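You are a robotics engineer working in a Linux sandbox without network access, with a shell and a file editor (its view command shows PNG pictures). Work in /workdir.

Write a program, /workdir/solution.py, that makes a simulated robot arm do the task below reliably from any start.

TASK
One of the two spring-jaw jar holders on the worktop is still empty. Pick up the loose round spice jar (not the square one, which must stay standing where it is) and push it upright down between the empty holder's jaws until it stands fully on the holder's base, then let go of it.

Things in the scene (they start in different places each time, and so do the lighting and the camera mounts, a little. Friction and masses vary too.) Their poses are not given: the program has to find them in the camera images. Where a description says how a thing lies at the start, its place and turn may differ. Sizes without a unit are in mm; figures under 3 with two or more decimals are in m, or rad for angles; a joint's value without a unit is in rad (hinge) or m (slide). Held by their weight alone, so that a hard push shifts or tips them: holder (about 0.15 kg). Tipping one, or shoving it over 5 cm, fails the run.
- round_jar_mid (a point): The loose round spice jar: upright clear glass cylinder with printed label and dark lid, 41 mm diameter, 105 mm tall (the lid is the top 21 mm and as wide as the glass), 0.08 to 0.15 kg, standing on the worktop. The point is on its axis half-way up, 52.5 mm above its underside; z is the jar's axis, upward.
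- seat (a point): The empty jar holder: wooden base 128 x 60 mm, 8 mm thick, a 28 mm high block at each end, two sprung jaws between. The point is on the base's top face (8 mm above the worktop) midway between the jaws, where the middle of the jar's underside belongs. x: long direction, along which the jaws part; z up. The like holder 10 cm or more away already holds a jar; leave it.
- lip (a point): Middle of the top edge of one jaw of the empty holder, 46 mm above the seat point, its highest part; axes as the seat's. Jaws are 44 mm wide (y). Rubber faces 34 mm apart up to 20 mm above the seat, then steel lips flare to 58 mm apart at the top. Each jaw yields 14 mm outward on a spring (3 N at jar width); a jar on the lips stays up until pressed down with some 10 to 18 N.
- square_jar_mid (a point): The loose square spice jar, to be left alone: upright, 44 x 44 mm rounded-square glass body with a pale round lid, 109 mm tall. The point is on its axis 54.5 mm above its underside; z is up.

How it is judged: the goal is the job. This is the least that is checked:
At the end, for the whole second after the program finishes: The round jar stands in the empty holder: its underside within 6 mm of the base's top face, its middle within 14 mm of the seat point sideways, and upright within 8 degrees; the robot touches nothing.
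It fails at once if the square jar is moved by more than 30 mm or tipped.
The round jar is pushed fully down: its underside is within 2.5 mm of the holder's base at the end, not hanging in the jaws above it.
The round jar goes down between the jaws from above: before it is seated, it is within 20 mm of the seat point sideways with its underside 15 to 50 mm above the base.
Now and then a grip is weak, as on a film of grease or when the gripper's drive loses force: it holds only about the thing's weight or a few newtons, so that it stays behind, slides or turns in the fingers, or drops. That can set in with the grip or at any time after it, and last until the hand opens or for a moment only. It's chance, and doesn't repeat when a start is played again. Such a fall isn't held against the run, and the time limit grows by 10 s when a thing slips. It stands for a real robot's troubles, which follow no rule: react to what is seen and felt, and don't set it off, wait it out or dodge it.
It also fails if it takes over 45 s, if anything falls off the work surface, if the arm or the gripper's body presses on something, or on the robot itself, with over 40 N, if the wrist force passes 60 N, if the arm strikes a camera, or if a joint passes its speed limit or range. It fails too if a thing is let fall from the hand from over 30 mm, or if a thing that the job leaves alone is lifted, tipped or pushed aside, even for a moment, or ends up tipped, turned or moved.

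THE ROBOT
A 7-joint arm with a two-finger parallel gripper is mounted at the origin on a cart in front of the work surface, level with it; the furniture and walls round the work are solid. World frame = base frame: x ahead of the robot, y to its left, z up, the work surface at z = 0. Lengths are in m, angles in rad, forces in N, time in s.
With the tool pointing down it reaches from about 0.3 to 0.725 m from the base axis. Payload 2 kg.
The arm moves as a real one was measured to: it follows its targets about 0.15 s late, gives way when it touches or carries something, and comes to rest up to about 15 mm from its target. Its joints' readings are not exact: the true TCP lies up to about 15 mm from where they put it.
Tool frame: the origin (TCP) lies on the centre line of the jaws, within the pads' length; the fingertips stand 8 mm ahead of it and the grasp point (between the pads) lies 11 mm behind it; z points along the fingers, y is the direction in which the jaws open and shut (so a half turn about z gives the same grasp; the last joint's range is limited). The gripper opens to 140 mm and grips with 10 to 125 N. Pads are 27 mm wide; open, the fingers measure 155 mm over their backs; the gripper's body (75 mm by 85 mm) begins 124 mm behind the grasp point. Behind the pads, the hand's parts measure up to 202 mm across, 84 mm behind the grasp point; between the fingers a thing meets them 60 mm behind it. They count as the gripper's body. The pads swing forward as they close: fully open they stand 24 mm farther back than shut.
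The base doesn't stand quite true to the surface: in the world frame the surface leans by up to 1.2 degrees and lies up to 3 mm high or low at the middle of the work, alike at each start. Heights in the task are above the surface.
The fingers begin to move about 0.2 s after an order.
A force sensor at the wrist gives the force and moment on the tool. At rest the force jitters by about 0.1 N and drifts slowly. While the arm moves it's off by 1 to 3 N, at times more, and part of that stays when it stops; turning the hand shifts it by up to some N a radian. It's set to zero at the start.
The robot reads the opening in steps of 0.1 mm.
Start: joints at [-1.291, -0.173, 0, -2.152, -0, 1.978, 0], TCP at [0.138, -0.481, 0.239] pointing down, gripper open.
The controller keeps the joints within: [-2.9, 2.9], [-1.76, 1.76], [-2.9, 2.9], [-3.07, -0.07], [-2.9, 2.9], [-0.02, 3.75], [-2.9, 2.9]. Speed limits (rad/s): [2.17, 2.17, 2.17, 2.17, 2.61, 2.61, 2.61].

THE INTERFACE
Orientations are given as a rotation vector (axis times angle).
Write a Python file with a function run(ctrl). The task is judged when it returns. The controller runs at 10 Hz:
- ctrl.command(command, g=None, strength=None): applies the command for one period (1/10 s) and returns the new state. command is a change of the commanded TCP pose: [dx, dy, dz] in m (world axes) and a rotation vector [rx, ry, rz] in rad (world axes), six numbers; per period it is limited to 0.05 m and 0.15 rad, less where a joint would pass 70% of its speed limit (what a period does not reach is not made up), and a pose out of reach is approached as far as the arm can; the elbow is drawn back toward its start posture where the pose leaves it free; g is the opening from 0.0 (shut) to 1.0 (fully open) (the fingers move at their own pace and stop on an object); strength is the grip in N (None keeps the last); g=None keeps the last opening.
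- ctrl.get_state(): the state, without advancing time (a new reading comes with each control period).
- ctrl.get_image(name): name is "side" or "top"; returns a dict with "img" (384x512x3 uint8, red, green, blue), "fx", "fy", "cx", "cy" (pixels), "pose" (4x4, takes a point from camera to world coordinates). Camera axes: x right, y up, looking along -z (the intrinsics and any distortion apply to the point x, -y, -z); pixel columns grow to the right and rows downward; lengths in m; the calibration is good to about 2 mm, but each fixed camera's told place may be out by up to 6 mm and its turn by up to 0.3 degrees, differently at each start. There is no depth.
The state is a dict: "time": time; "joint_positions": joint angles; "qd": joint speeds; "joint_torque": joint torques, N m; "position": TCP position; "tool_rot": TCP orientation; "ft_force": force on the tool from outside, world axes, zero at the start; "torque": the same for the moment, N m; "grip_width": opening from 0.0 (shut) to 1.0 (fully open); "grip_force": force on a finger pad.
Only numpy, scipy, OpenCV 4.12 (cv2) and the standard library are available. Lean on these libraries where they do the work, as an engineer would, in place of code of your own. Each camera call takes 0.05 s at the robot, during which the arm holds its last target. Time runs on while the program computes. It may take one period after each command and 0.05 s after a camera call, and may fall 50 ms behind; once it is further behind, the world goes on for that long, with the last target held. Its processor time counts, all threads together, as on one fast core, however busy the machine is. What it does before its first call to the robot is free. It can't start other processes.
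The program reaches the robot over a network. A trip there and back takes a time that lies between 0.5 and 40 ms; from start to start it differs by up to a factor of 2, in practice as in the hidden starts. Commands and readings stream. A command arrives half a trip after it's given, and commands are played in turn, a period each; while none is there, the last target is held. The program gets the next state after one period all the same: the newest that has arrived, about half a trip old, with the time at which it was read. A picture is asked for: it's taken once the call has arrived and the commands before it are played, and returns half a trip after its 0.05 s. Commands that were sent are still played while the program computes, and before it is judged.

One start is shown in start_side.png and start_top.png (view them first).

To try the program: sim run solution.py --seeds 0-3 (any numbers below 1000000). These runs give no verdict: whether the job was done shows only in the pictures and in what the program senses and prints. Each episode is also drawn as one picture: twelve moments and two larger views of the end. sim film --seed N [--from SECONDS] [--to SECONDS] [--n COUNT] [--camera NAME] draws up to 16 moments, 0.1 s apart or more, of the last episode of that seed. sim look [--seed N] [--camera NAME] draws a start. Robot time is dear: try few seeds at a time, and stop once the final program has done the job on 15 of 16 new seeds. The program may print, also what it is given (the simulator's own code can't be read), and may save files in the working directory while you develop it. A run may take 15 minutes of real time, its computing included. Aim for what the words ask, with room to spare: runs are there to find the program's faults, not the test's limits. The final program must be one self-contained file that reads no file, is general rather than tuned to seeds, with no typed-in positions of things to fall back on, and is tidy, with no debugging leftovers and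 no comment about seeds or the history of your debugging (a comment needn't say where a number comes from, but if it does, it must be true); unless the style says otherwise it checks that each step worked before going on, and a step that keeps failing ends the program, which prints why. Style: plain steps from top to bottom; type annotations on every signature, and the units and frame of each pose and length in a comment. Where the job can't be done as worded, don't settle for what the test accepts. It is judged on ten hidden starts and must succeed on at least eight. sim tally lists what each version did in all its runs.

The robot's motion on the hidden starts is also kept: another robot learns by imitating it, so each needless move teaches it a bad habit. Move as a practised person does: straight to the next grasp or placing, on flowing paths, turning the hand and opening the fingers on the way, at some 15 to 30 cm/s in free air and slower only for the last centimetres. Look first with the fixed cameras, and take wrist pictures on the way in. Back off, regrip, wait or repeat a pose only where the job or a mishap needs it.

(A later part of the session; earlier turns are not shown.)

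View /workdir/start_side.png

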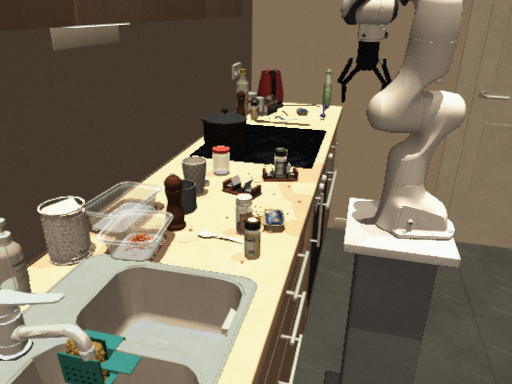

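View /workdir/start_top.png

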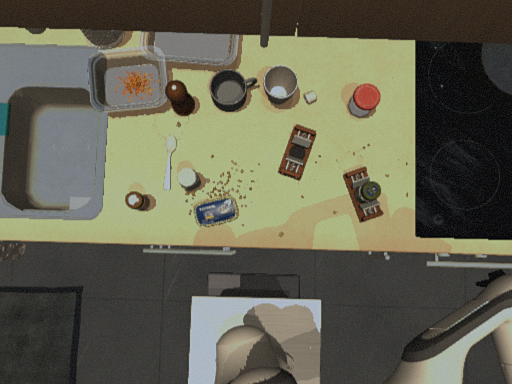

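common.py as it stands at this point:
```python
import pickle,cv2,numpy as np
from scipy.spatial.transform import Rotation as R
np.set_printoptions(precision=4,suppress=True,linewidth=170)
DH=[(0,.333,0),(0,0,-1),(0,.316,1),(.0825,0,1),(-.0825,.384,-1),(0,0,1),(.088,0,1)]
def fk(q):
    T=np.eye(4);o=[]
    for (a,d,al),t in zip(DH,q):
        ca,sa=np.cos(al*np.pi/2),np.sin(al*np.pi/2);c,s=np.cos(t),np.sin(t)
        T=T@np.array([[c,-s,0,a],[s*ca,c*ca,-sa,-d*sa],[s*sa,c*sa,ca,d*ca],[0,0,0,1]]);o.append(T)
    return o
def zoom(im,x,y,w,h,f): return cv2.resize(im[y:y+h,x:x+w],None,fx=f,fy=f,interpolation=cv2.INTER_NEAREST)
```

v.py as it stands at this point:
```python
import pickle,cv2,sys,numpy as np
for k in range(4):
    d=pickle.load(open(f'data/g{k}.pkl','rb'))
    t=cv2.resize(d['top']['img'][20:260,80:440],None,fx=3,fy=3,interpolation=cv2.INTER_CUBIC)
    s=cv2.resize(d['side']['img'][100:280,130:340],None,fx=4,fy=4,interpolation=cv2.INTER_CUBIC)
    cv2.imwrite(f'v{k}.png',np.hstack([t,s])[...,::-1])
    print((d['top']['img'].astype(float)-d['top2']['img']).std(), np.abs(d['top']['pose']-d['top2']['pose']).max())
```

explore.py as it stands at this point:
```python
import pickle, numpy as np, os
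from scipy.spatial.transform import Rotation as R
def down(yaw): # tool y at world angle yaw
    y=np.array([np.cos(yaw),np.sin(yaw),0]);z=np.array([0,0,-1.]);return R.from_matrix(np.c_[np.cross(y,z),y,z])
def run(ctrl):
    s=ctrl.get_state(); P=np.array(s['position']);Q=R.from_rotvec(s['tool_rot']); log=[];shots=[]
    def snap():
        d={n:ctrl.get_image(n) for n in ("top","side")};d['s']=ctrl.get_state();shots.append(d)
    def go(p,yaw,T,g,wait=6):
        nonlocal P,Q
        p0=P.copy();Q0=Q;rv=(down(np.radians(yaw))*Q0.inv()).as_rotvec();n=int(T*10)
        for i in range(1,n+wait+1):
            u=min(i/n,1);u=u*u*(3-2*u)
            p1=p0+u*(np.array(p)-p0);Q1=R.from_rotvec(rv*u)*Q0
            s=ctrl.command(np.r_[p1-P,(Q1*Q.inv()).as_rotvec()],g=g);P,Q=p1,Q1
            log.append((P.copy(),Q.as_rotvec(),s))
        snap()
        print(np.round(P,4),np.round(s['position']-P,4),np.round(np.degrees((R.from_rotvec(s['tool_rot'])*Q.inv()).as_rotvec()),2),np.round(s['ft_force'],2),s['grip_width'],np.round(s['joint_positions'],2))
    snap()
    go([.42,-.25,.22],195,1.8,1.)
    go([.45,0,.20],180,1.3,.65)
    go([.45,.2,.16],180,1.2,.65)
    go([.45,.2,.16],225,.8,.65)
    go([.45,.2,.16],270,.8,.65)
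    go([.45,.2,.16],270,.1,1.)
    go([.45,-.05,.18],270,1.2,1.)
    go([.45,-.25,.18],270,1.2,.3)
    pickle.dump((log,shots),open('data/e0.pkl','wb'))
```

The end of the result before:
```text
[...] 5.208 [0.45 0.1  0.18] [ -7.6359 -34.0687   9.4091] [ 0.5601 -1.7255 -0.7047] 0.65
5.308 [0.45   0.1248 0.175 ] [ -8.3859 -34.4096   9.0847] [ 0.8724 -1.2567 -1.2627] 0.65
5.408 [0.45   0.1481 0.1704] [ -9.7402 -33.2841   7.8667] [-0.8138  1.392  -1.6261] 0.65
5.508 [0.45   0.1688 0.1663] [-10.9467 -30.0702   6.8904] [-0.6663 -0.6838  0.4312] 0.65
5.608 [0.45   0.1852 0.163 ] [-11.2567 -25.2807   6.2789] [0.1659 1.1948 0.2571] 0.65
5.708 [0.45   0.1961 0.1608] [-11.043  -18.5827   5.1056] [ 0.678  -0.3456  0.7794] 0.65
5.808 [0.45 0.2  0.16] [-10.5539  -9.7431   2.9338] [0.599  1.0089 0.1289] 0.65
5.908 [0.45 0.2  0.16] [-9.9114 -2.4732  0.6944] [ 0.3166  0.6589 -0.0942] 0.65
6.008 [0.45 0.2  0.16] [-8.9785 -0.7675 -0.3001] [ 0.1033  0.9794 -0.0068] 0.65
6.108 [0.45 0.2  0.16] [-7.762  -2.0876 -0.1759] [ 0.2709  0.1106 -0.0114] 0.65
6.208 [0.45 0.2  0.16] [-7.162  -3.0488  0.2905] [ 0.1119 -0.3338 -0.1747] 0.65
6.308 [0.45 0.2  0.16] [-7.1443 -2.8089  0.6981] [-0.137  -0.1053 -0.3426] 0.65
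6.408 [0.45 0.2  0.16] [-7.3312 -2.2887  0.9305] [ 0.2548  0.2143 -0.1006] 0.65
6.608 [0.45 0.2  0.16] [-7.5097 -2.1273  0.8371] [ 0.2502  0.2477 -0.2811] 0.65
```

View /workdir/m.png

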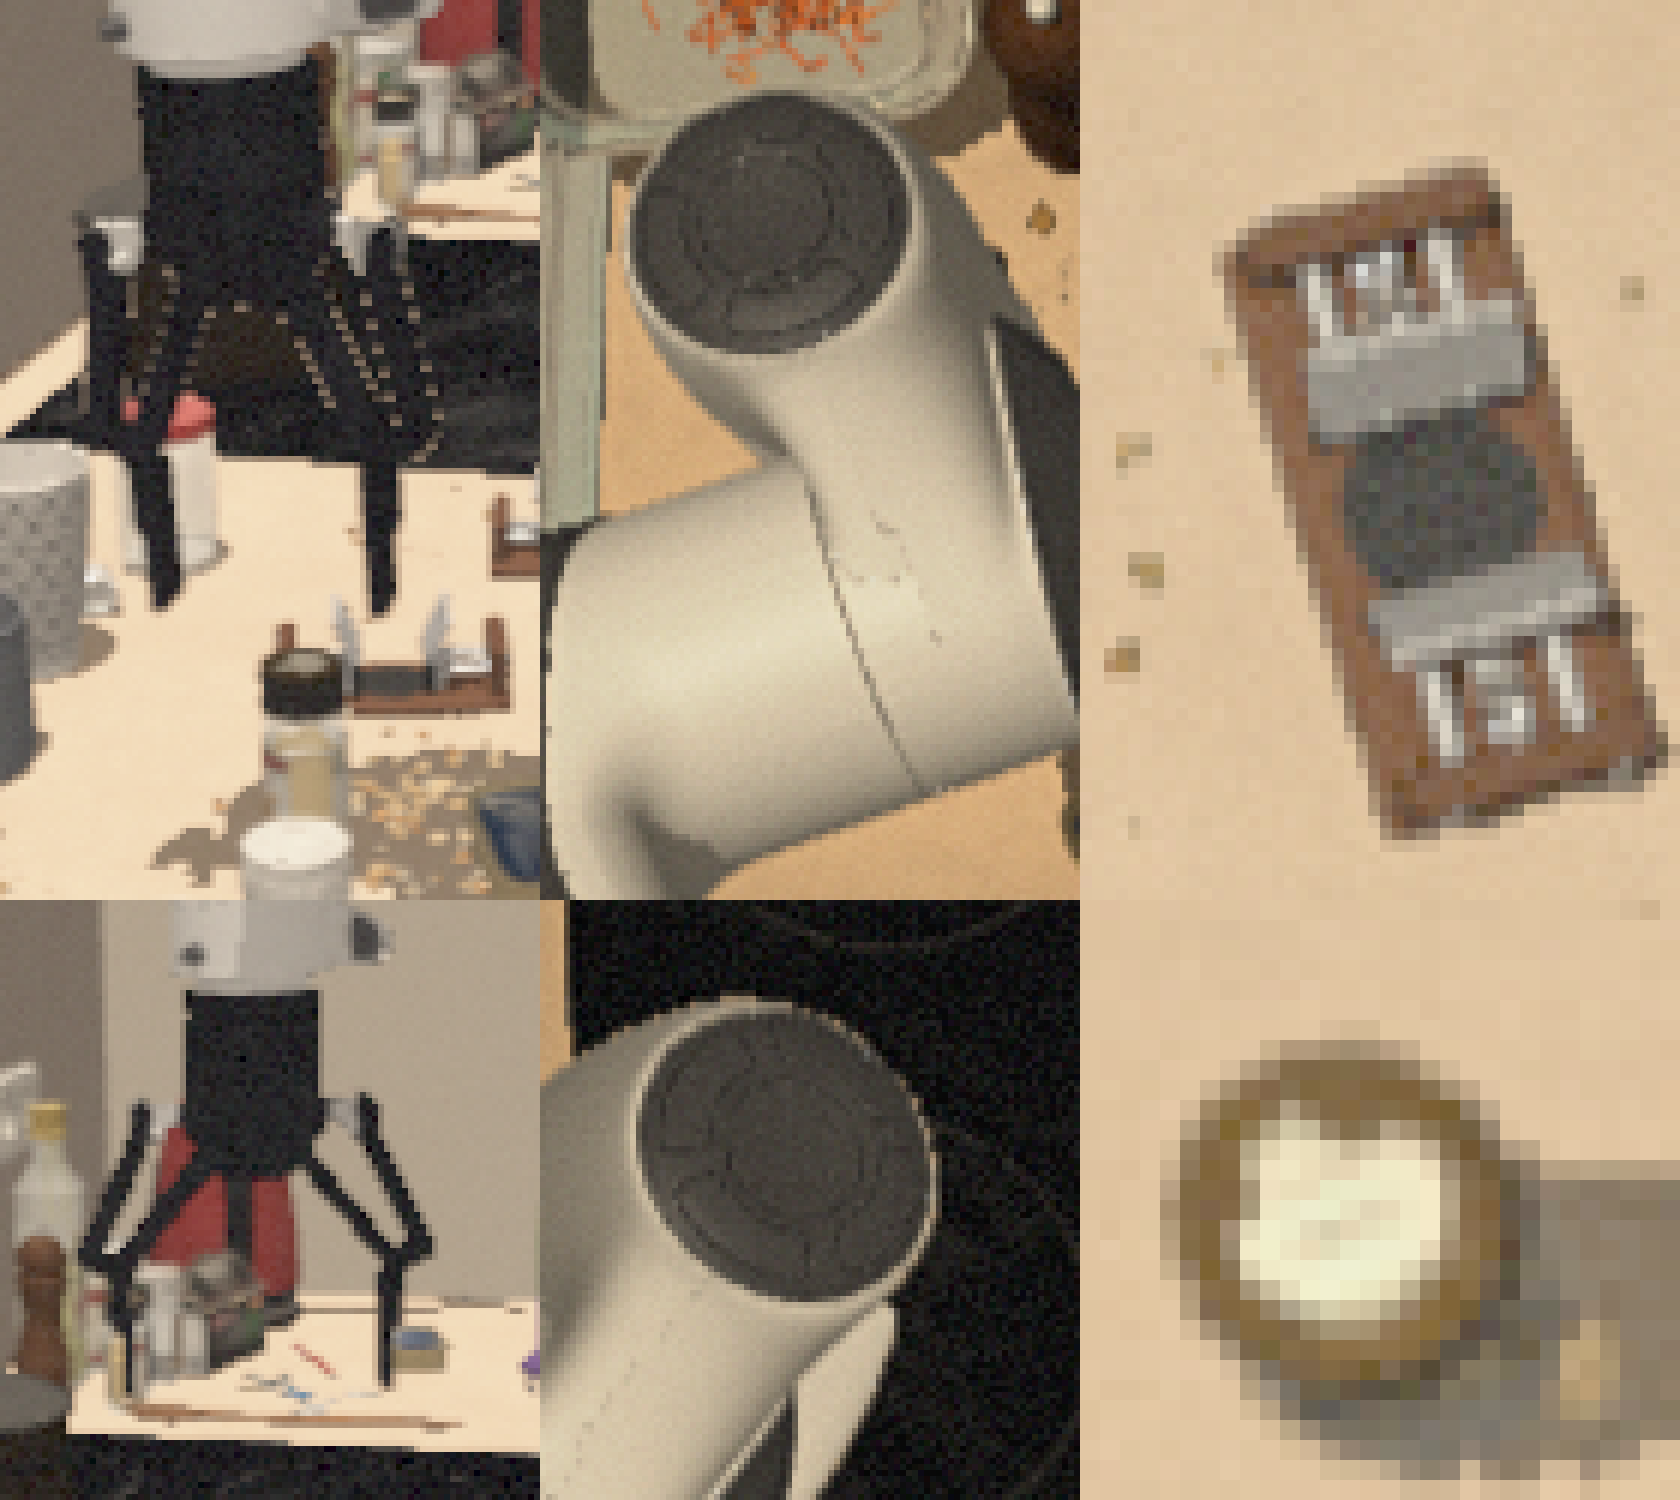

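```bash
cd /workdir; python3 -c "
from common import *
o=[]
for s in (4,6,10,11,14,17,20,23,25):
  im=cv2.imread(f'looks/t{s}.png')[130:245,100:410].astype(np.float32)
  b,g,r=cv2.split(cv2.GaussianBlur(im,(0,0),.6))
  red=(r-g)/(r+g+20); red-=np.median(red)
  bl=(r-b)/(r+b+20); bl-=np.median(bl)
  f=lambda x:np.dstack([np.clip(128+x*500,0,255)]*3)
  o.append(np.hstack([im,f(red),f(bl)]))
cv2.imwrite('m.png',cv2.resize(np.vstack(o).astype(np.uint8),None,fx=2,fy=2))
"
```

View /workdir/m.png

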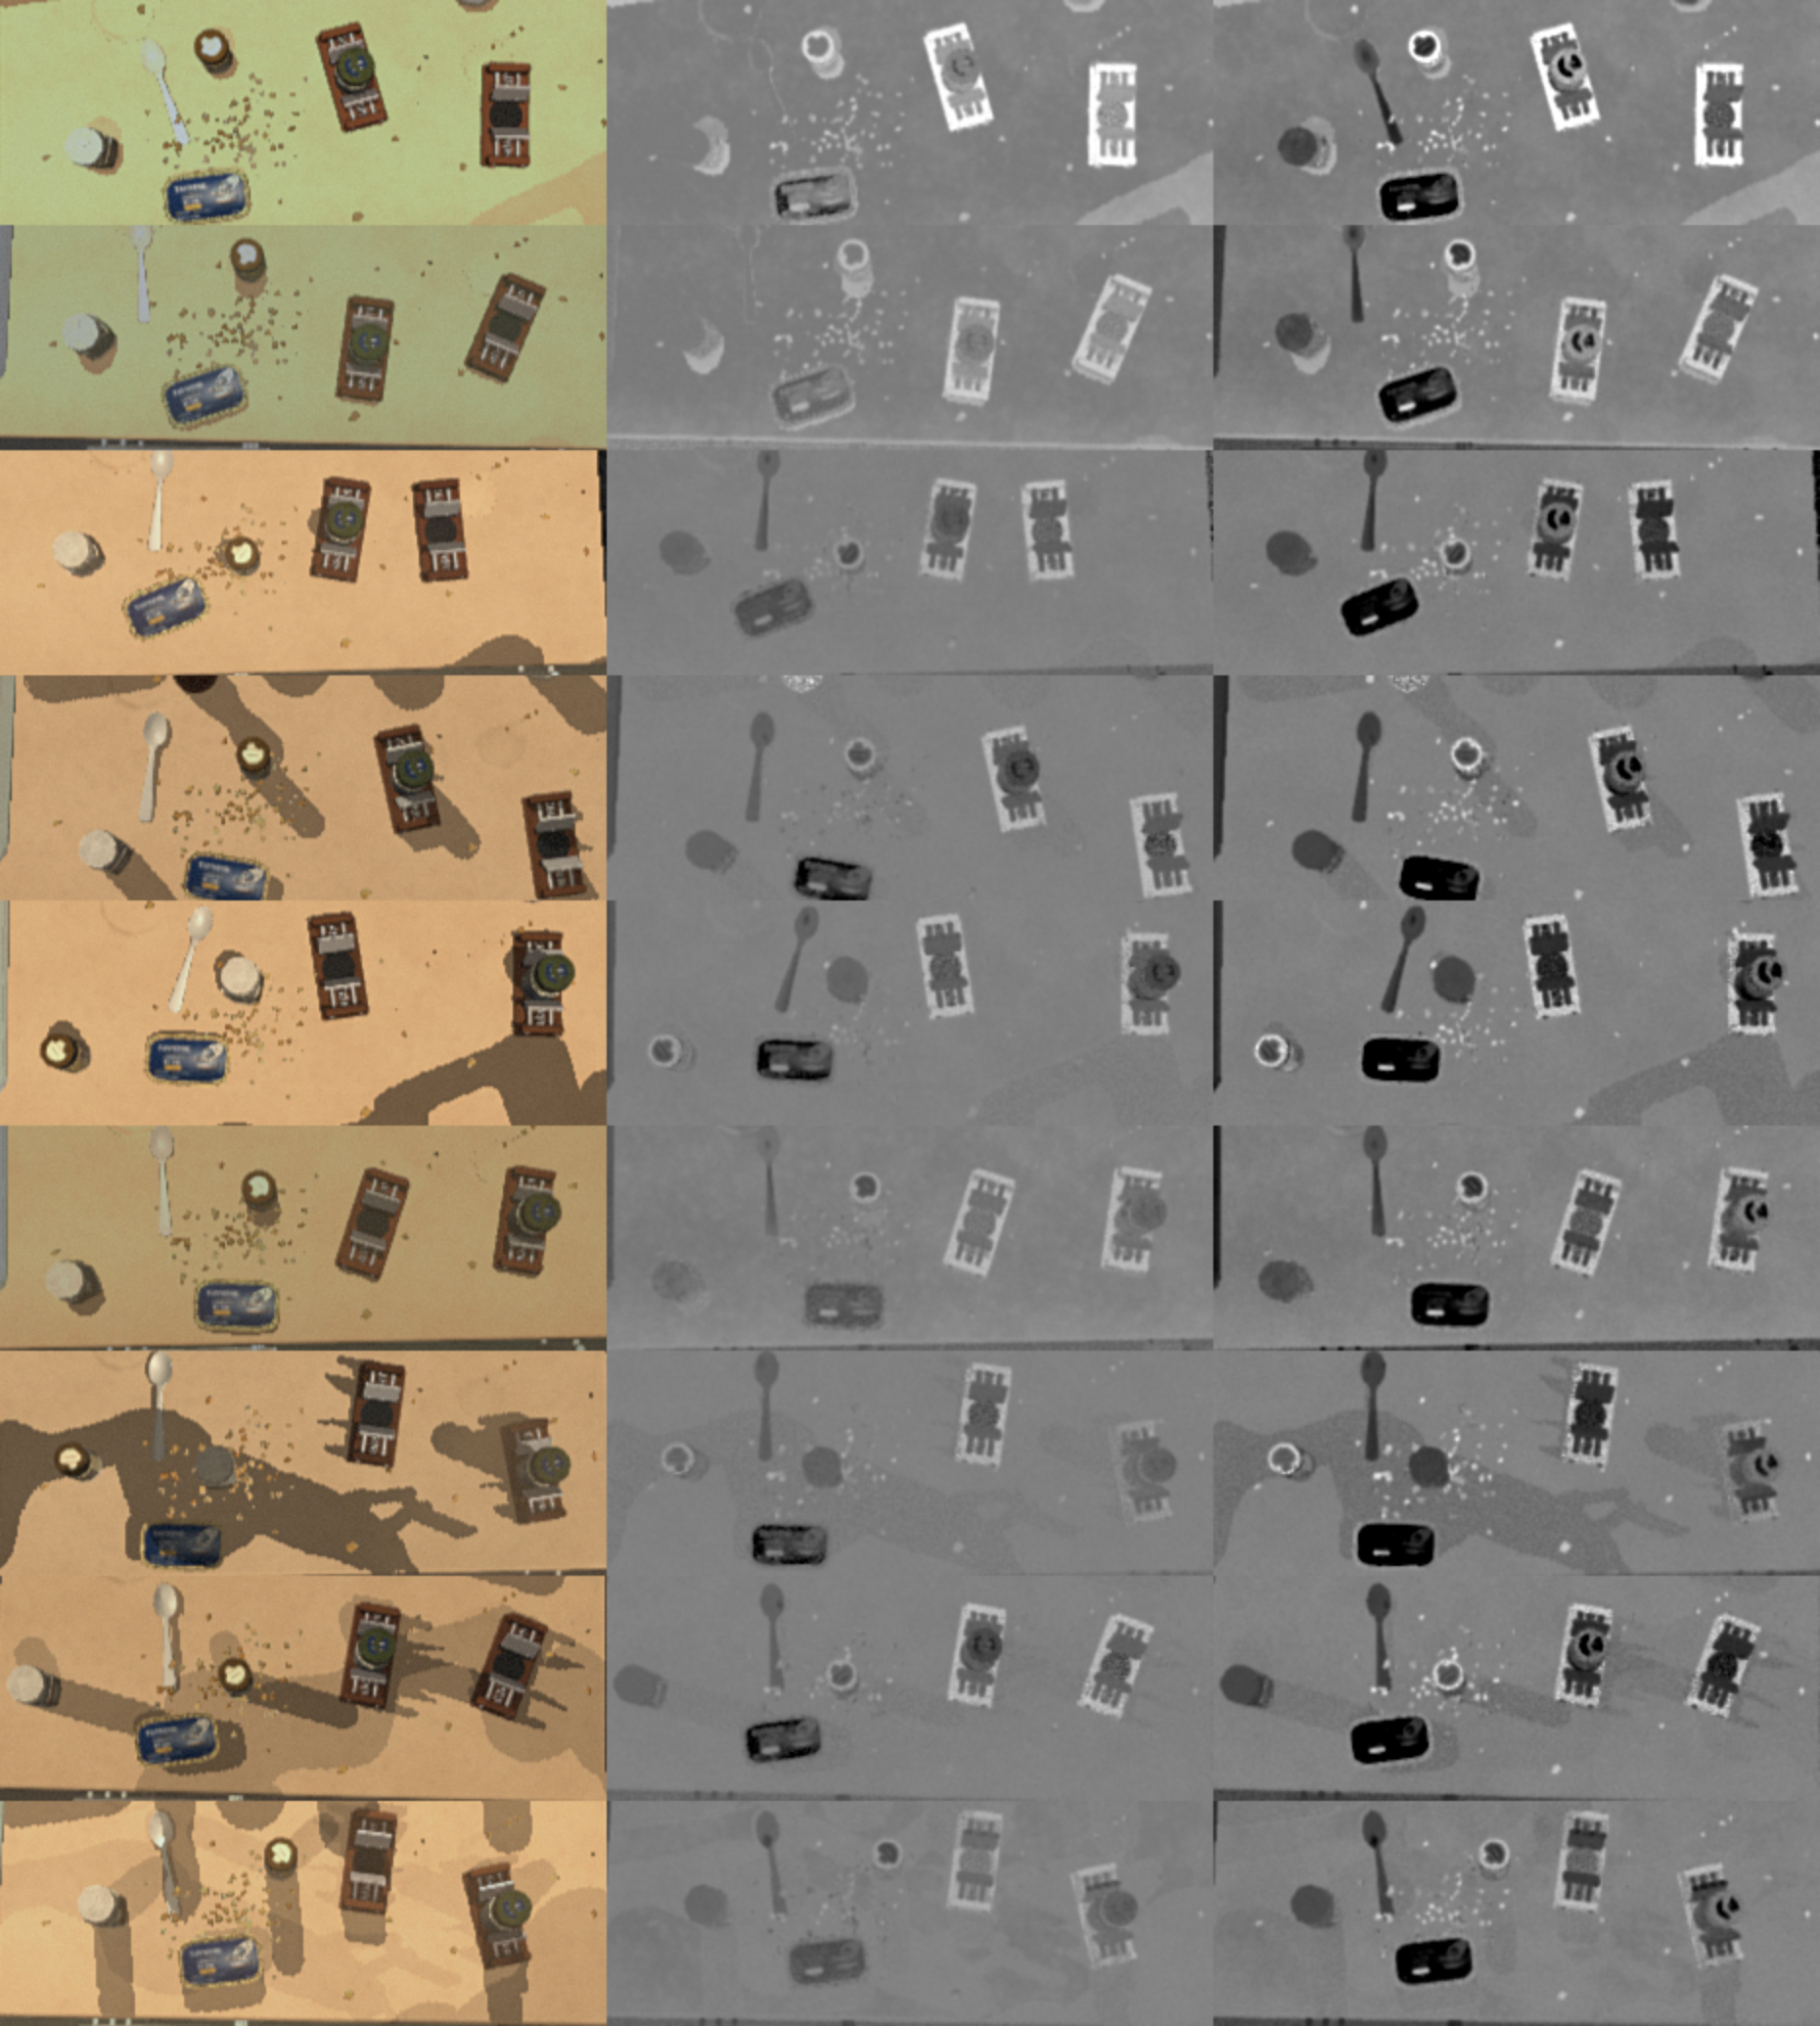

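```bash
cd /workdir; cat > vis.py <<'E'
from __future__ import annotations
import itertools
from dataclasses import dataclass
import cv2, numpy as np
from scipy import ndimage, optimize
from scipy.spatial.transform import Rotation
cv2.setNumThreads(1)
Array=np.ndarray
JAR_RADIUS=.0205;JAR_HEIGHT=.105;LID_HEIGHT=.021;BASE_THICKNESS=.008
class Picture:
    def __init__(self, shot):
        self.rgb = shot["img"].astype(np.float32)
        self.gray = cv2.GaussianBlur(self.rgb.mean(axis=2), (0, 0), 0.6)
        self.focal = np.array([shot["fx"], -shot["fy"]])
        self.centre = np.array([shot["cx"], shot["cy"]])
        self.pose = np.array(shot["pose"])
    def project(self, points, error=np.zeros(6)):
        axes = Rotation.from_rotvec(error[3:]).as_matrix() @ self.pose[:3, :3]
        local = (points - self.pose[:3, 3] - error[:3]) @ axes
        return self.centre + self.focal * local[..., :2] / -local[..., 2:]
    def locate(self, pixel, height):
        flat = (pixel - self.centre) / self.focal
        ray = np.concatenate([flat, -np.ones_like(flat[..., :1])], axis=-1) @ self.pose[:3, :3].T
        return self.pose[:3, 3] + ray * (height - self.pose[2, 3]) / ray[..., 2:]
    def warmth(self):
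        red, _, blue = cv2.split(cv2.GaussianBlur(self.rgb, (0, 0), 0.6))
        return (red - blue) / (red + blue + 20)
def box(x,y,z): return np.array(list(itertools.product(x,y,z)),float)
def ring(r,n=32):
    a=np.arange(n)*2*np.pi/n; return np.c_[r*np.cos(a),r*np.sin(a),np.zeros(n)]
WOOD,STEEL,MAT=(255,0,0),(0,255,0),(0,0,255)
def holder_parts(g=(56,28,22,15,2.5,5,12,24,31)):
    bx,bh,dr,ry,rr,sr,rz,jx,lx=g
    parts=[(box((-64,64),(-30,30),(-8,0)),WOOD),(ring(dr),MAT)]
    for s in (-1,1):
        for y,r in ((-ry,rr),(0,sr),(ry,rr)): parts.append((box((s*jx,s*bx),(y-r,y+r),(rz,)),STEEL))
        parts.append((box((s*bx,s*64),(-30,30),(0,bh)),WOOD))
        parts.append((np.r_[box((s*17,s*jx),(-22,22),(0,20)),box((s*29,s*lx),(-22,22),(46,))],STEEL))
    return [(p/1000,c) for p,c in parts]
HOLDER=holder_parts()
def draw_holder(top,seat,yaw,corner,size,parts=None):
    parts=parts or HOLDER
    S=4
    pts=top.project(Rotation.from_euler('z',yaw).apply(np.concatenate([p for p,_ in parts]))+seat)
    pts=np.round(((pts-corner+.5)*S-.5)*16).astype(np.int32)
    im=np.zeros((size*S,size*S,3),np.uint8);i=0
    for p,c in parts:
        cv2.fillConvexPoly(im,cv2.convexHull(pts[i:i+len(p)]),c,shift=4);i+=len(p)
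    im=cv2.resize(im,(size,size),interpolation=cv2.INTER_AREA).astype(np.float32)/255
    return cv2.GaussianBlur(im,(0,0),.8)
def reach_mask(top,h):
    px=np.stack(np.meshgrid(np.arange(512.),np.arange(384.)),-1)
    p=top.locate(px,h); r=np.hypot(p[...,0],p[...,1])
    return (r>.3)&(r<.725)&(p[...,0]>.25)
def misfit(top,w,seat,yaw,corner,size,parts=None):
    L=draw_holder(top,seat,yaw,corner,size,parts).reshape(-1,3)
    patch=w[corner[1]:corner[1]+size,corner[0]:corner[0]+size].ravel()
    return L,patch
def fit_holder(top,w,seat,yaw,parts=None):
    size=72;corner=np.round(top.project(seat)).astype(int)-size//2
    near=cv2.dilate(draw_holder(top,seat,yaw,corner,size).sum(2),np.ones((7,7)))>.5
    patch=w[corner[1]:corner[1]+size,corner[0]:corner[0]+size][near]
    def res(p):
        L=draw_holder(top,seat+[p[0]/1e3,p[1]/1e3,0],yaw+p[2]/50,corner,size,parts)[near]
        A=np.c_[L[:,0],L[:,1]+L[:,2],np.ones(len(L))]
        return (A@np.linalg.lstsq(A,patch,rcond=None)[0]-patch)/patch.std()
    jac=lambda p:np.stack([res(p+d)-res(p-d) for d in np.eye(3)*.5],1)
    f=optimize.least_squares(res,np.zeros(3),jac,max_nfev=10,xtol=.01,x_scale=5)
    seat=seat+[f.x[0]/1e3,f.x[1]/1e3,0];yaw=yaw+f.x[2]/50
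    L=draw_holder(top,seat,yaw,corner,size)
    g=top.gray[corner[1]:corner[1]+size,corner[0]:corner[0]+size]
    m=L[...,2]>.9
    return seat,yaw,1-np.mean(f.fun**2),w[corner[1]:corner[1]+size,corner[0]:corner[0]+size][m].std()/patch.std(),g[m].std()/g[m].mean()
def find_holders(top):
    w=top.warmth();size=64
    mid=top.locate(top.centre,BASE_THICKNESS);corner=top.centre-size//2
    yaws=np.radians(np.arange(-90,90,10))
    sc=[]
    pad=cv2.copyMakeBorder(w,size//2,size//2-1,size//2,size//2-1,cv2.BORDER_REPLICATE)
    for y in yaws:
        t=draw_holder(top,mid,y,corner,size)@np.float32([1,-1,-1])
        sc.append(cv2.matchTemplate(pad,t,cv2.TM_CCOEFF_NORMED))
    sc=np.array(sc);best=sc.max(0)*reach_mask(top,0);out=[]
    for _ in range(3):
        _,v,_,p=cv2.minMaxLoc(best);cv2.circle(best,p,30,0,-1)
        out.append((v,*fit_holder(top,w,top.locate(np.array(p,float),BASE_THICKNESS),yaws[sc[:,p[1],p[0]].argmax()])))
    return out
def find_lid(top):
    w=top.warmth()
    mid=top.locate(top.centre,JAR_HEIGHT);rad=np.linalg.norm(top.project(mid+[JAR_RADIUS,0,0])-top.centre)
    r=np.hypot(*np.mgrid[-13:14,-13:14])/rad
    tw=np.interp(r,[.45,.7,.9,1.1],[-1,1,1,0]).astype(np.float32)
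    tg=np.interp(r,[.45,.7,.9,1.1],[1,-1,-1,.4]).astype(np.float32)
    m=lambda im,t:np.pad(cv2.matchTemplate(im,t,cv2.TM_CCOEFF_NORMED),13)
    a,b=m(w,tw),m(np.log(top.gray+10),tg)
    best=(a+b)/2*reach_mask(top,JAR_HEIGHT);out=[]
    for _ in range(2):
        _,v,_,p=cv2.minMaxLoc(best);cv2.circle(best,p,15,0,-1);out.append((v,p,a[p[1],p[0]],b[p[1],p[0]]))
    return out
E
cat > t1.py <<'E'
from common import *
from vis import *
import time,glob
D=[pickle.load(open(f'data/g{k}.pkl','rb'))['top'] for k in range(4)]
for s in range(4,28):
    d=dict(D[1]);d['img']=cv2.imread(f'looks/t{s}.png')[...,::-1];D.append(d)
for k,d in enumerate(D):
    t=time.process_time();top=Picture(d);H=find_holders(top);L=find_lid(top)
    print(k,round(time.process_time()-t,2),' | '.join(f'{v:.2f} {s[0]:.3f},{s[1]:.3f} {np.degrees(y):.0f} R2={r:.2f} {a:.2f} {b:.2f}' for v,s,y,r,a,b in H),'|| lid',' '.join(f'{v:.2f}{p}' for v,p,a,b in L))
E
python3 t1.py
```

```text
0 0.16 0.71 0.420,-0.302 -8 R2=0.74 0.22 0.06 | 0.65 0.411,-0.079 -17 R2=0.55 1.19 0.17 | 0.45 0.319,0.138 -80 R2=0.52 0.69 0.21 || lid 0.74(165, 169) 0.45(305, 82)
1 0.15 0.76 0.453,-0.043 16 R2=0.77 0.28 0.06 | 0.59 0.381,-0.257 11 R2=0.46 0.89 0.35 | 0.44 0.330,0.146 -75 R2=0.48 0.70 0.21 || lid 0.74(203, 176) 0.40(382, 203)
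2 0.13 0.81 0.453,-0.116 -3 R2=0.79 0.21 0.06 | 0.61 0.456,-0.224 -3 R2=0.47 0.89 0.25 | 0.48 0.439,0.121 50 R2=0.39 0.05 0.02 || lid 0.72(160, 192) 0.45(312, 87)
3 0.15 0.74 0.472,-0.257 -3 R2=0.72 0.37 0.07 | 0.58 0.518,-0.132 13 R2=0.47 0.86 0.37 | 0.56 0.423,0.276 61 R2=0.64 0.31 0.39 || lid 0.73(216, 182) 0.40(179, 91)
4 0.14 0.68 0.424,-0.221 -1 R2=0.70 0.29 0.07 | 0.53 0.471,-0.030 16 R2=0.49 0.99 0.20 | 0.53 0.386,0.313 76 R2=0.35 0.38 0.01 || lid 0.77(208, 154) 0.58(304, 98)
5 0.15 0.67 0.437,-0.020 -2 R2=0.61 0.31 0.07 | 0.52 0.428,-0.186 -18 R2=0.38 0.87 0.32 | 0.48 0.666,-0.024 70 R2=0.33 0.70 0.35 || lid 0.78(133, 213) 0.54(308, 93)
6 0.15 0.61 0.440,-0.221 -23 R2=0.60 0.27 0.03 | 0.58 0.412,-0.046 -7 R2=0.47 1.10 0.12 | 0.54 0.440,0.317 50 R2=0.38 0.49 0.02 || lid 0.75(226, 145) 0.57(310, 88)
7 0.16 0.80 0.471,-0.003 -10 R2=0.75 0.27 0.06 | 0.61 0.419,-0.195 17 R2=0.46 0.98 0.25 | 0.50 0.700,0.009 29 R2=0.48 0.67 0.22 || lid 0.76(151, 200) 0.51(300, 83)
8 0.15 0.67 0.512,-0.106 -13 R2=0.64 0.28 0.06 | 0.57 0.421,-0.202 -22 R2=0.43 0.78 0.34 | 0.51 0.404,0.319 68 R2=0.33 0.45 0.01 || lid 0.71(187, 184) 0.53(305, 93)
9 0.17 0.71 0.400,-0.241 -23 R2=0.64 0.34 0.09 | 0.63 0.464,-0.066 1 R2=0.46 0.92 0.18 | 0.52 0.496,0.108 11 R2=0.36 0.16 0.01 || lid 0.71(160, 207) 0.55(317, 92)
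10 0.17 0.72 0.467,-0.141 6 R2=0.70 0.26 0.05 | 0.66 0.469,-0.016 -9 R2=0.52 1.02 0.11 | 0.51 0.437,0.312 61 R2=0.58 0.16 0.12 || lid 0.77(223, 182) 0.47(299, 89)
11 0.16 0.76 0.357,-0.279 7 R2=0.77 0.39 0.19 | 0.62 0.438,-0.100 11 R2=0.49 0.96 0.29 | 0.54 0.343,0.269 69 R2=0.64 0.27 0.36 || lid 0.76(229, 170) 0.45(192, 113)
12 0.16 0.77 0.428,-0.064 -20 R2=0.64 0.34 0.08 | 0.56 0.425,-0.221 -0 R2=0.36 1.01 0.26 | 0.50 0.672,-0.029 -58 R2=0.51 0.59 0.21 || lid 0.79(175, 180) 0.48(309, 94)
13 0.16 0.78 0.557,-0.055 -18 R2=0.70 0.17 0.03 | 0.61 0.465,-0.219 -11 R2=0.45 0.77 0.14 | 0.45 0.368,0.160 -71 R2=0.60 0.71 0.18 || lid 0.76(145, 184) 0.48(313, 82)
14 0.16 0.82 0.486,-0.012 9 R2=0.79 0.27 0.06 | 0.60 0.464,-0.263 -1 R2=0.48 0.82 0.31 | 0.44 0.670,-0.028 -43 R2=0.60 0.55 0.30 || lid 0.71(129, 206) 0.48(309, 96)
15 0.16 0.59 0.435,-0.276 3 R2=0.64 0.16 0.03 | 0.57 0.512,-0.051 8 R2=0.42 0.76 0.12 | 0.54 0.444,0.315 50 R2=0.42 0.23 0.03 || lid 0.76(223, 183) 0.58(313, 89)
16 0.15 0.63 0.534,-0.065 -15 R2=0.66 0.34 0.10 | 0.58 0.463,-0.200 18 R2=0.41 0.91 0.26 | 0.49 0.683,-0.040 -48 R2=0.42 0.93 0.29 || lid 0.71(143, 162) 0.57(312, 89)
17 0.17 0.77 0.446,-0.055 -18 R2=0.71 0.20 0.03 | 0.58 0.450,-0.246 -10 R2=0.43 0.79 0.20 | 0.53 0.372,0.313 79 R2=0.57 0.27 0.26 || lid 0.78(232, 161) 0.48(310, 83)
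18 0.16 0.79 0.410,-0.179 20 R2=0.72 0.33 0.07 | 0.67 0.459,-0.058 18 R2=0.51 0.99 0.27 | 0.46 0.336,0.126 83 R2=0.52 0.68 0.21 || lid 0.67(131, 176) 0.46(313, 92)
19 0.16 0.77 0.477,-0.213 -2 R2=0.68 0.35 0.07 | 0.64 0.442,-0.013 -14 R2=0.51 1.12 0.12 | 0.48 0.674,-0.021 -47 R2=0.59 0.53 0.20 || lid 0.77(141, 190) 0.47(306, 93)
20 0.15 0.76 0.488,-0.061 -8 R2=0.77 0.26 0.05 | 0.49 0.324,0.186 -91 R2=0.56 0.58 0.16 | 0.48 0.416,-0.256 10 R2=0.39 0.88 0.10 || lid 0.68(136, 185) 0.41(173, 86)
21 0.17 0.76 0.461,-0.086 21 R2=0.62 0.29 0.04 | 0.57 0.402,-0.206 -25 R2=0.42 0.95 0.22 | 0.52 0.439,0.291 53 R2=0.57 0.36 0.15 || lid 0.75(220, 182) 0.50(307, 101)
22 0.13 0.66 0.404,-0.230 -1 R2=0.61 0.32 0.07 | 0.59 0.425,-0.045 1 R2=0.44 1.05 0.18 | 0.55 0.478,0.125 20 R2=0.41 0.19 0.01 || lid 0.73(156, 203) 0.45(313, 100)
23 0.16 0.72 0.455,-0.226 -22 R2=0.72 0.40 0.09 | 0.65 0.469,-0.054 -10 R2=0.51 1.01 0.30 | 0.45 0.360,0.194 -83 R2=0.54 0.69 0.23 || lid 0.70(220, 180) 0.42(175, 78)
24 0.17 0.66 0.456,-0.090 20 R2=0.66 0.32 0.07 | 0.46 0.392,-0.206 -13 R2=0.35 1.02 0.26 | 0.42 0.348,0.247 -88 R2=0.36 0.82 0.21 || lid 0.66(164, 174) 0.55(315, 85)
25 0.17 0.71 0.493,-0.051 -8 R2=0.63 0.22 0.03 | 0.55 0.424,0.280 29 R2=0.57 0.42 0.30 | 0.53 0.425,-0.211 12 R2=0.41 0.96 0.18 || lid 0.77(243, 157) 0.47(306, 90)
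26 0.16 0.72 0.438,-0.246 22 R2=0.66 0.26 0.03 | 0.66 0.420,-0.067 9 R2=0.47 1.16 0.17 | 0.48 0.672,-0.025 -48 R2=0.55 0.65 0.18 || lid 0.76(204, 158) 0.49(308, 94)
27 0.18 0.71 0.466,-0.037 15 R2=0.65 0.37 0.08 | 0.57 0.441,-0.200 23 R2=0.41 1.00 0.22 | 0.49 0.496,0.121 -18 R2=0.41 0.17 0.06 || lid 0.77(153, 189) 0.51(305, 88)
```

```bash
cd /workdir; cat > t2.py <<'E'
from common import *
from vis import *
D=[pickle.load(open(f'data/g{k}.pkl','rb'))['top'] for k in range(4)]
for s in (7,10,11,14,18,20,23):
    d=dict(D[1]);d['img']=cv2.imread(f'looks/t{s}.png')[...,::-1];D.append(d)
T=[Picture(d) for d in D];W=[t.warmth() for t in T];H=[find_holders(t)[0][1:3] for t in T]
g=np.array((56,28,22,15,2.5,5,12,24,31.))
def res(g):
    o=[]
    for t,w,(s,y) in zip(T,W,H):
        c=np.round(t.project(s)).astype(int)-36
        L=draw_holder(t,s,y,c,72,holder_parts(g)).reshape(-1,3);A=np.c_[L,np.ones(len(L))]
        for im in (w,t.gray):
            p=im[c[1]:c[1]+72,c[0]:c[0]+72].ravel();o.append((A@np.linalg.lstsq(A,p,rcond=None)[0]-p)/p.std()*(1 if im is w else .7))
    return np.concatenate(o)
for it in range(3):
    f=optimize.least_squares(res,g,lambda g:np.stack([res(g+d)-res(g-d) for d in np.eye(9)*.5],1),max_nfev=8);g=f.x
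    N=[fit_holder(t,w,s,y,holder_parts(g)) for t,w,(s,y) in zip(T,W,H)]
    print(g,f.cost,np.array([n[2] for n in N]));print(np.array([(n[0]-h[0])[:2] for n,h in zip(N,H)]).T*1e3);H=[n[:2] for n in N]
o=[]
for t,w,(s,y) in list(zip(T,W,H))[:6]:
    c=np.round(t.project(s)).astype(int)-36
    L=draw_holder(t,s,y,c,72,holder_parts(g));im=t.rgb[c[1]:c[1]+72,c[0]:c[0]+72]
    o.append(np.vstack([im,L@np.float32([[110,50,30],[170,170,170],[40,40,40]])+(1-L.sum(2))[...,None]*np.float32([220,170,120])]))
cv2.imwrite('m.png',cv2.resize(np.hstack(o)[...,::-1].clip(0,255).astype(np.uint8),None,fx=4.5,fy=4.5,interpolation=cv2.INTER_NEAREST))
E
python3 t2.py
```

View /workdir/m.png

```text
[53.6244 11.4478 19.4603 12.819   3.4132  4.6694  9.4707 17.5492 32.9459] 7501.993972749239 [0.8658 0.8847 0.8922 0.8555 0.8649 0.8705 0.9035 0.9023 0.8903 0.8616 0.8292]
[[ 0.4957  0.4443  0.3345  0.5869  0.7988  0.7266 -0.0024  0.6056 -0.1088  0.6275  0.7385]
 [-0.0992  0.1377  0.0303  0.2995 -0.1724  0.1374  0.0021 -0.0371  0.2013 -0.2341 -0.2291]]
[53.5953  9.7044 19.4262 12.8532  3.4684  4.7441  9.5218 17.3319 32.9298] 7363.554485871435 [0.8666 0.8847 0.8918 0.8561 0.8653 0.871  0.9051 0.9028 0.8913 0.8608 0.8272]
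[[-0.0032  0.      0.1628  0.0016  0.0263 -0.0104  0.065   0.0568  0.0141  0.0016  0.    ]
 [ 0.0184  0.     -0.028   0.0004 -0.0063 -0.016  -0.0035 -0.0158  0.0044  0.      0.    ]]
[53.5956  9.7041 19.4265 12.8521  3.4683  4.7447  9.5232 17.3353 32.9292] 7357.970127916886 [0.8667 0.8848 0.8916 0.8565 0.8653 0.8711 0.9051 0.9028 0.8915 0.8608 0.8272]
[[ 0.0002  0.      0.      0.028   0.      0.      0.      0.     -0.0311  0.      0.    ]
 [-0.0015  0.      0.     -0.0012  0.      0.      0.      0.     -0.0066  0.      0.    ]]
```

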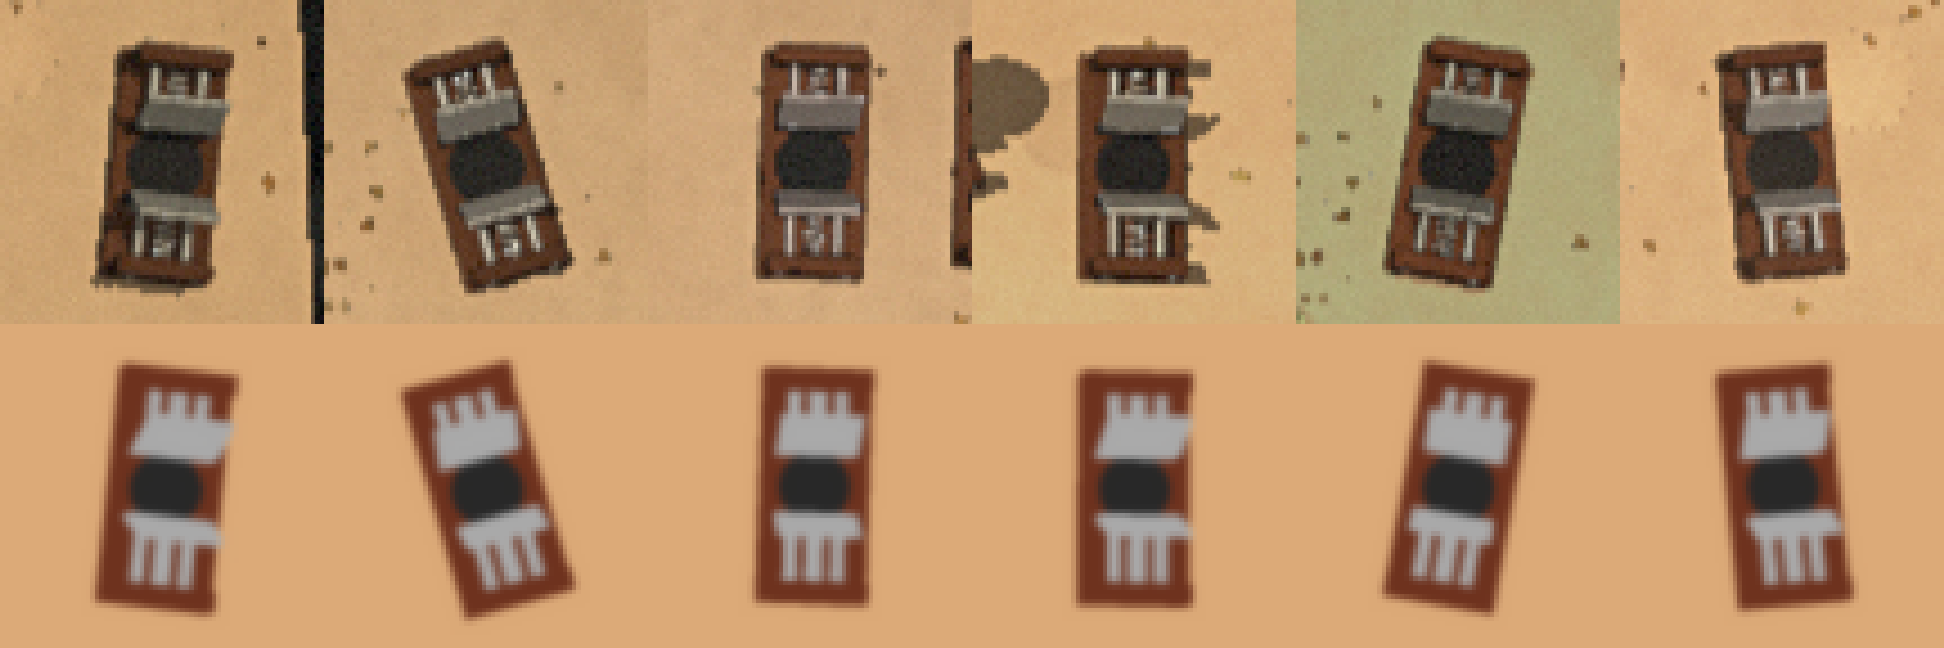

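```bash
cd /workdir; sed -i 's/g=(56,28,22,15,2.5,5,12,24,31)/g=(54,20,20,13,3,4.5,10,19,33)/' vis.py; cat >> vis.py <<'E'
def match_outline(pic, solids, reach):
    pts,nrm=[],[]
    for solid in solids:
        hull=cv2.convexHull(pic.project(solid).astype(np.float32))[:,0]
        for a,b in zip(hull,np.roll(hull,-1,0)):
            L=np.linalg.norm(b-a);n=int(np.ceil(L/1.5))
            if n==0: continue
            pts+= [a+(b-a)*(i+.5)/n for i in range(n)]
            nrm+= [np.array([b[1]-a[1],a[0]-b[0]])/n]*n
    pts,nrm=np.array(pts),np.array(nrm);wt=np.linalg.norm(nrm,axis=1);nrm/=wt[:,None]
    grad=np.dstack([cv2.Sobel(pic.gray,cv2.CV_32F,*d,scale=1/8) for d in ((1,0),(0,1))])
    shift=np.zeros(2)
    for span,step in ((reach,1.),(1,.1)):
        g=np.arange(-span,span+step/2,step);S=shift+np.stack(np.meshgrid(g,g),-1).reshape(-1,2)
        G=cv2.remap(grad,(S[:,None]+pts).astype(np.float32),None,cv2.INTER_CUBIC if step<1 else cv2.INTER_LINEAR)
        sc=np.sqrt(np.maximum((G*nrm).sum(2),0))@wt/wt.sum()
        shift=S[sc.argmax()]
    return shift,sc.max()
E
cat > t3.py <<'E'
from common import *
from vis import *
log,sh=pickle.load(open('data/e0.pkl','rb'))
E=[]
for d in sh[1:]:
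    top=Picture(d['top']);T=fk(d['s']['joint_positions'])[5]
    c=ring(.034)[:,[0,2,1]]+[.088,.07,0];P=c@T[:3,:3].T+T[:3,3]
    s,v=match_outline(top,[P],20);c0=top.project(P).mean(0)+s;print(s,v,c0)
    a=np.radians(np.arange(0,360,5));r=np.arange(17,29,.1);u=np.c_[np.cos(a),np.sin(a)]
    pr=cv2.remap(top.gray,(c0+u[:,None]*r[None,:,None]).astype(np.float32),None,cv2.INTER_CUBIC)
    g=ndimage.gaussian_filter1d(pr,4,axis=1,order=1)*10;k=g.argmax(1);ok=g.max(1)>12
    E.append((top,T,(c0+u*r[k][:,None])[ok]))
def res(p):
    o=[]
    for i,(top,T,e) in enumerate(E):
        Rm=T[:3,:3]@Rotation.from_euler('z',p[3]).as_matrix();c=T[:3,:3]@p[:3]+T[:3,3];n=Rm[:,1]
        ray=top.locate(e,0.)-top.pose[:3,3];X=top.pose[:3,3]+ray*((c-top.pose[:3,3])@n/(ray@n))[:,None];l=(X-c)@Rm
        o.append((np.hypot(l[:,0]/p[4],l[:,2]/p[5])-1)*34)
    return o
f=optimize.least_squares(lambda p:np.concatenate(res(p)),[.088,.07,0,.2,.034,.034],loss='soft_l1',f_scale=.5,x_scale=[.01,.01,.01,.1,.01,.01]);print(f.x,[np.median(abs(r)).round(2) for r in res(f.x)])
p=f.x
for top,T,e in E:
    c=Rotation.from_euler('z',p[3]).apply(ring(1)[:,[0,2,1]]*[p[4],0,p[5]])+p[:3];P=c@T[:3,:3].T+T[:3,3];print(match_outline(top,[P],20))
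o=[]
for k in range(4):
    d=pickle.load(open(f'data/g{k}.pkl','rb'));top=Picture(d['top']);side=Picture(d['side'])
    p=top.locate(np.array(find_lid(top)[0][1],float),.105);lid=np.r_[ring(.0205),ring(.0205)-[0,0,.021]]
    s,v=match_outline(top,[lid+p],2);s1,v1=match_outline(top,[lid[:32]+p],2);p=top.locate(top.project(p)+s,.105);s2,v2=match_outline(side,[lid+p],9);print(p,s,v,s1,v1,s2,v2)
    r=[]
    for pic,sf in ((top,0),(side,s2)):
        c=np.round(pic.project(p)).astype(int)-20;im=zoom(pic.rgb,*c,40,40,10).astype(np.uint8).copy()
        cv2.polylines(im,[cv2.convexHull(((pic.project(lid+p)+sf-c+.5)*10).astype(np.int32))],True,(0,255,0));r.append(im)
    o.append(np.vstack(r))
cv2.imwrite('m.png',np.hstack(o)[...,::-1])
E
python3 t3.py
```

View /workdir/m.png

```text
[ 0.3 -3.6] 3.7843184 [461.3351 141.1396]
[-0.3 -3.4] 5.088726 [275.0341 117.5979]
[-0.  -3.3] 4.9645615 [137.618  126.7491]
[-0.2 -3.3] 4.908913 [136.5542 126.9752]
[-0.3 -3.4] 4.9655867 [136.6557 126.8003]
[-0.3 -3.4] 4.9418406 [136.7369 126.7631]
[-0.1 -2.7] 5.6764555 [308.3557 123.7094]
[ 0.2 -3.3] 3.908356 [446.3776 126.5769]
[ 0.096   0.0569 -0.0001 -0.1794  0.0348  0.0345] [np.float64(0.4), np.float64(0.61), np.float64(0.34), np.float64(0.4), np.float64(0.33), np.float64(0.37), np.float64(0.75), np.float64(0.83)]
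(array([-0.7,  0.6]), np.float32(4.947305))
(array([-0.6, -0.1]), np.float32(6.064827))
(array([ 0.1, -0.2]), np.float32(6.070997))
(array([-0. , -0.2]), np.float32(6.0184484))
(array([-0. , -0.2]), np.float32(6.06219))
(array([-0. , -0.3]), np.float32(6.062771))
(array([0.3, 0.7]), np.float32(6.180869))
(array([-0.6,  1. ]), np.float32(5.059034))
[0.4306 0.2156 0.105 ] [ 0.1 -0.4] 5.220525 [0.8 0.1] 5.182487 [-0.4 -1.5] 6.888992
[0.4427 0.1488 0.105 ] [-0.3 -0.4] 5.4090514 [-0.  -0.1] 5.275386 [1.1 3.4] 5.571425
[0.3894 0.2355 0.105 ] [-0. -0.] 5.526767 [0.6 0.3] 5.471051 [-0.8 -0.8] 5.2902265
[0.4147 0.1058 0.105 ] [0.6 0.3] 5.4630857 [0.7 0.5] 5.198858 [-1.4  2.9] 4.990867
```

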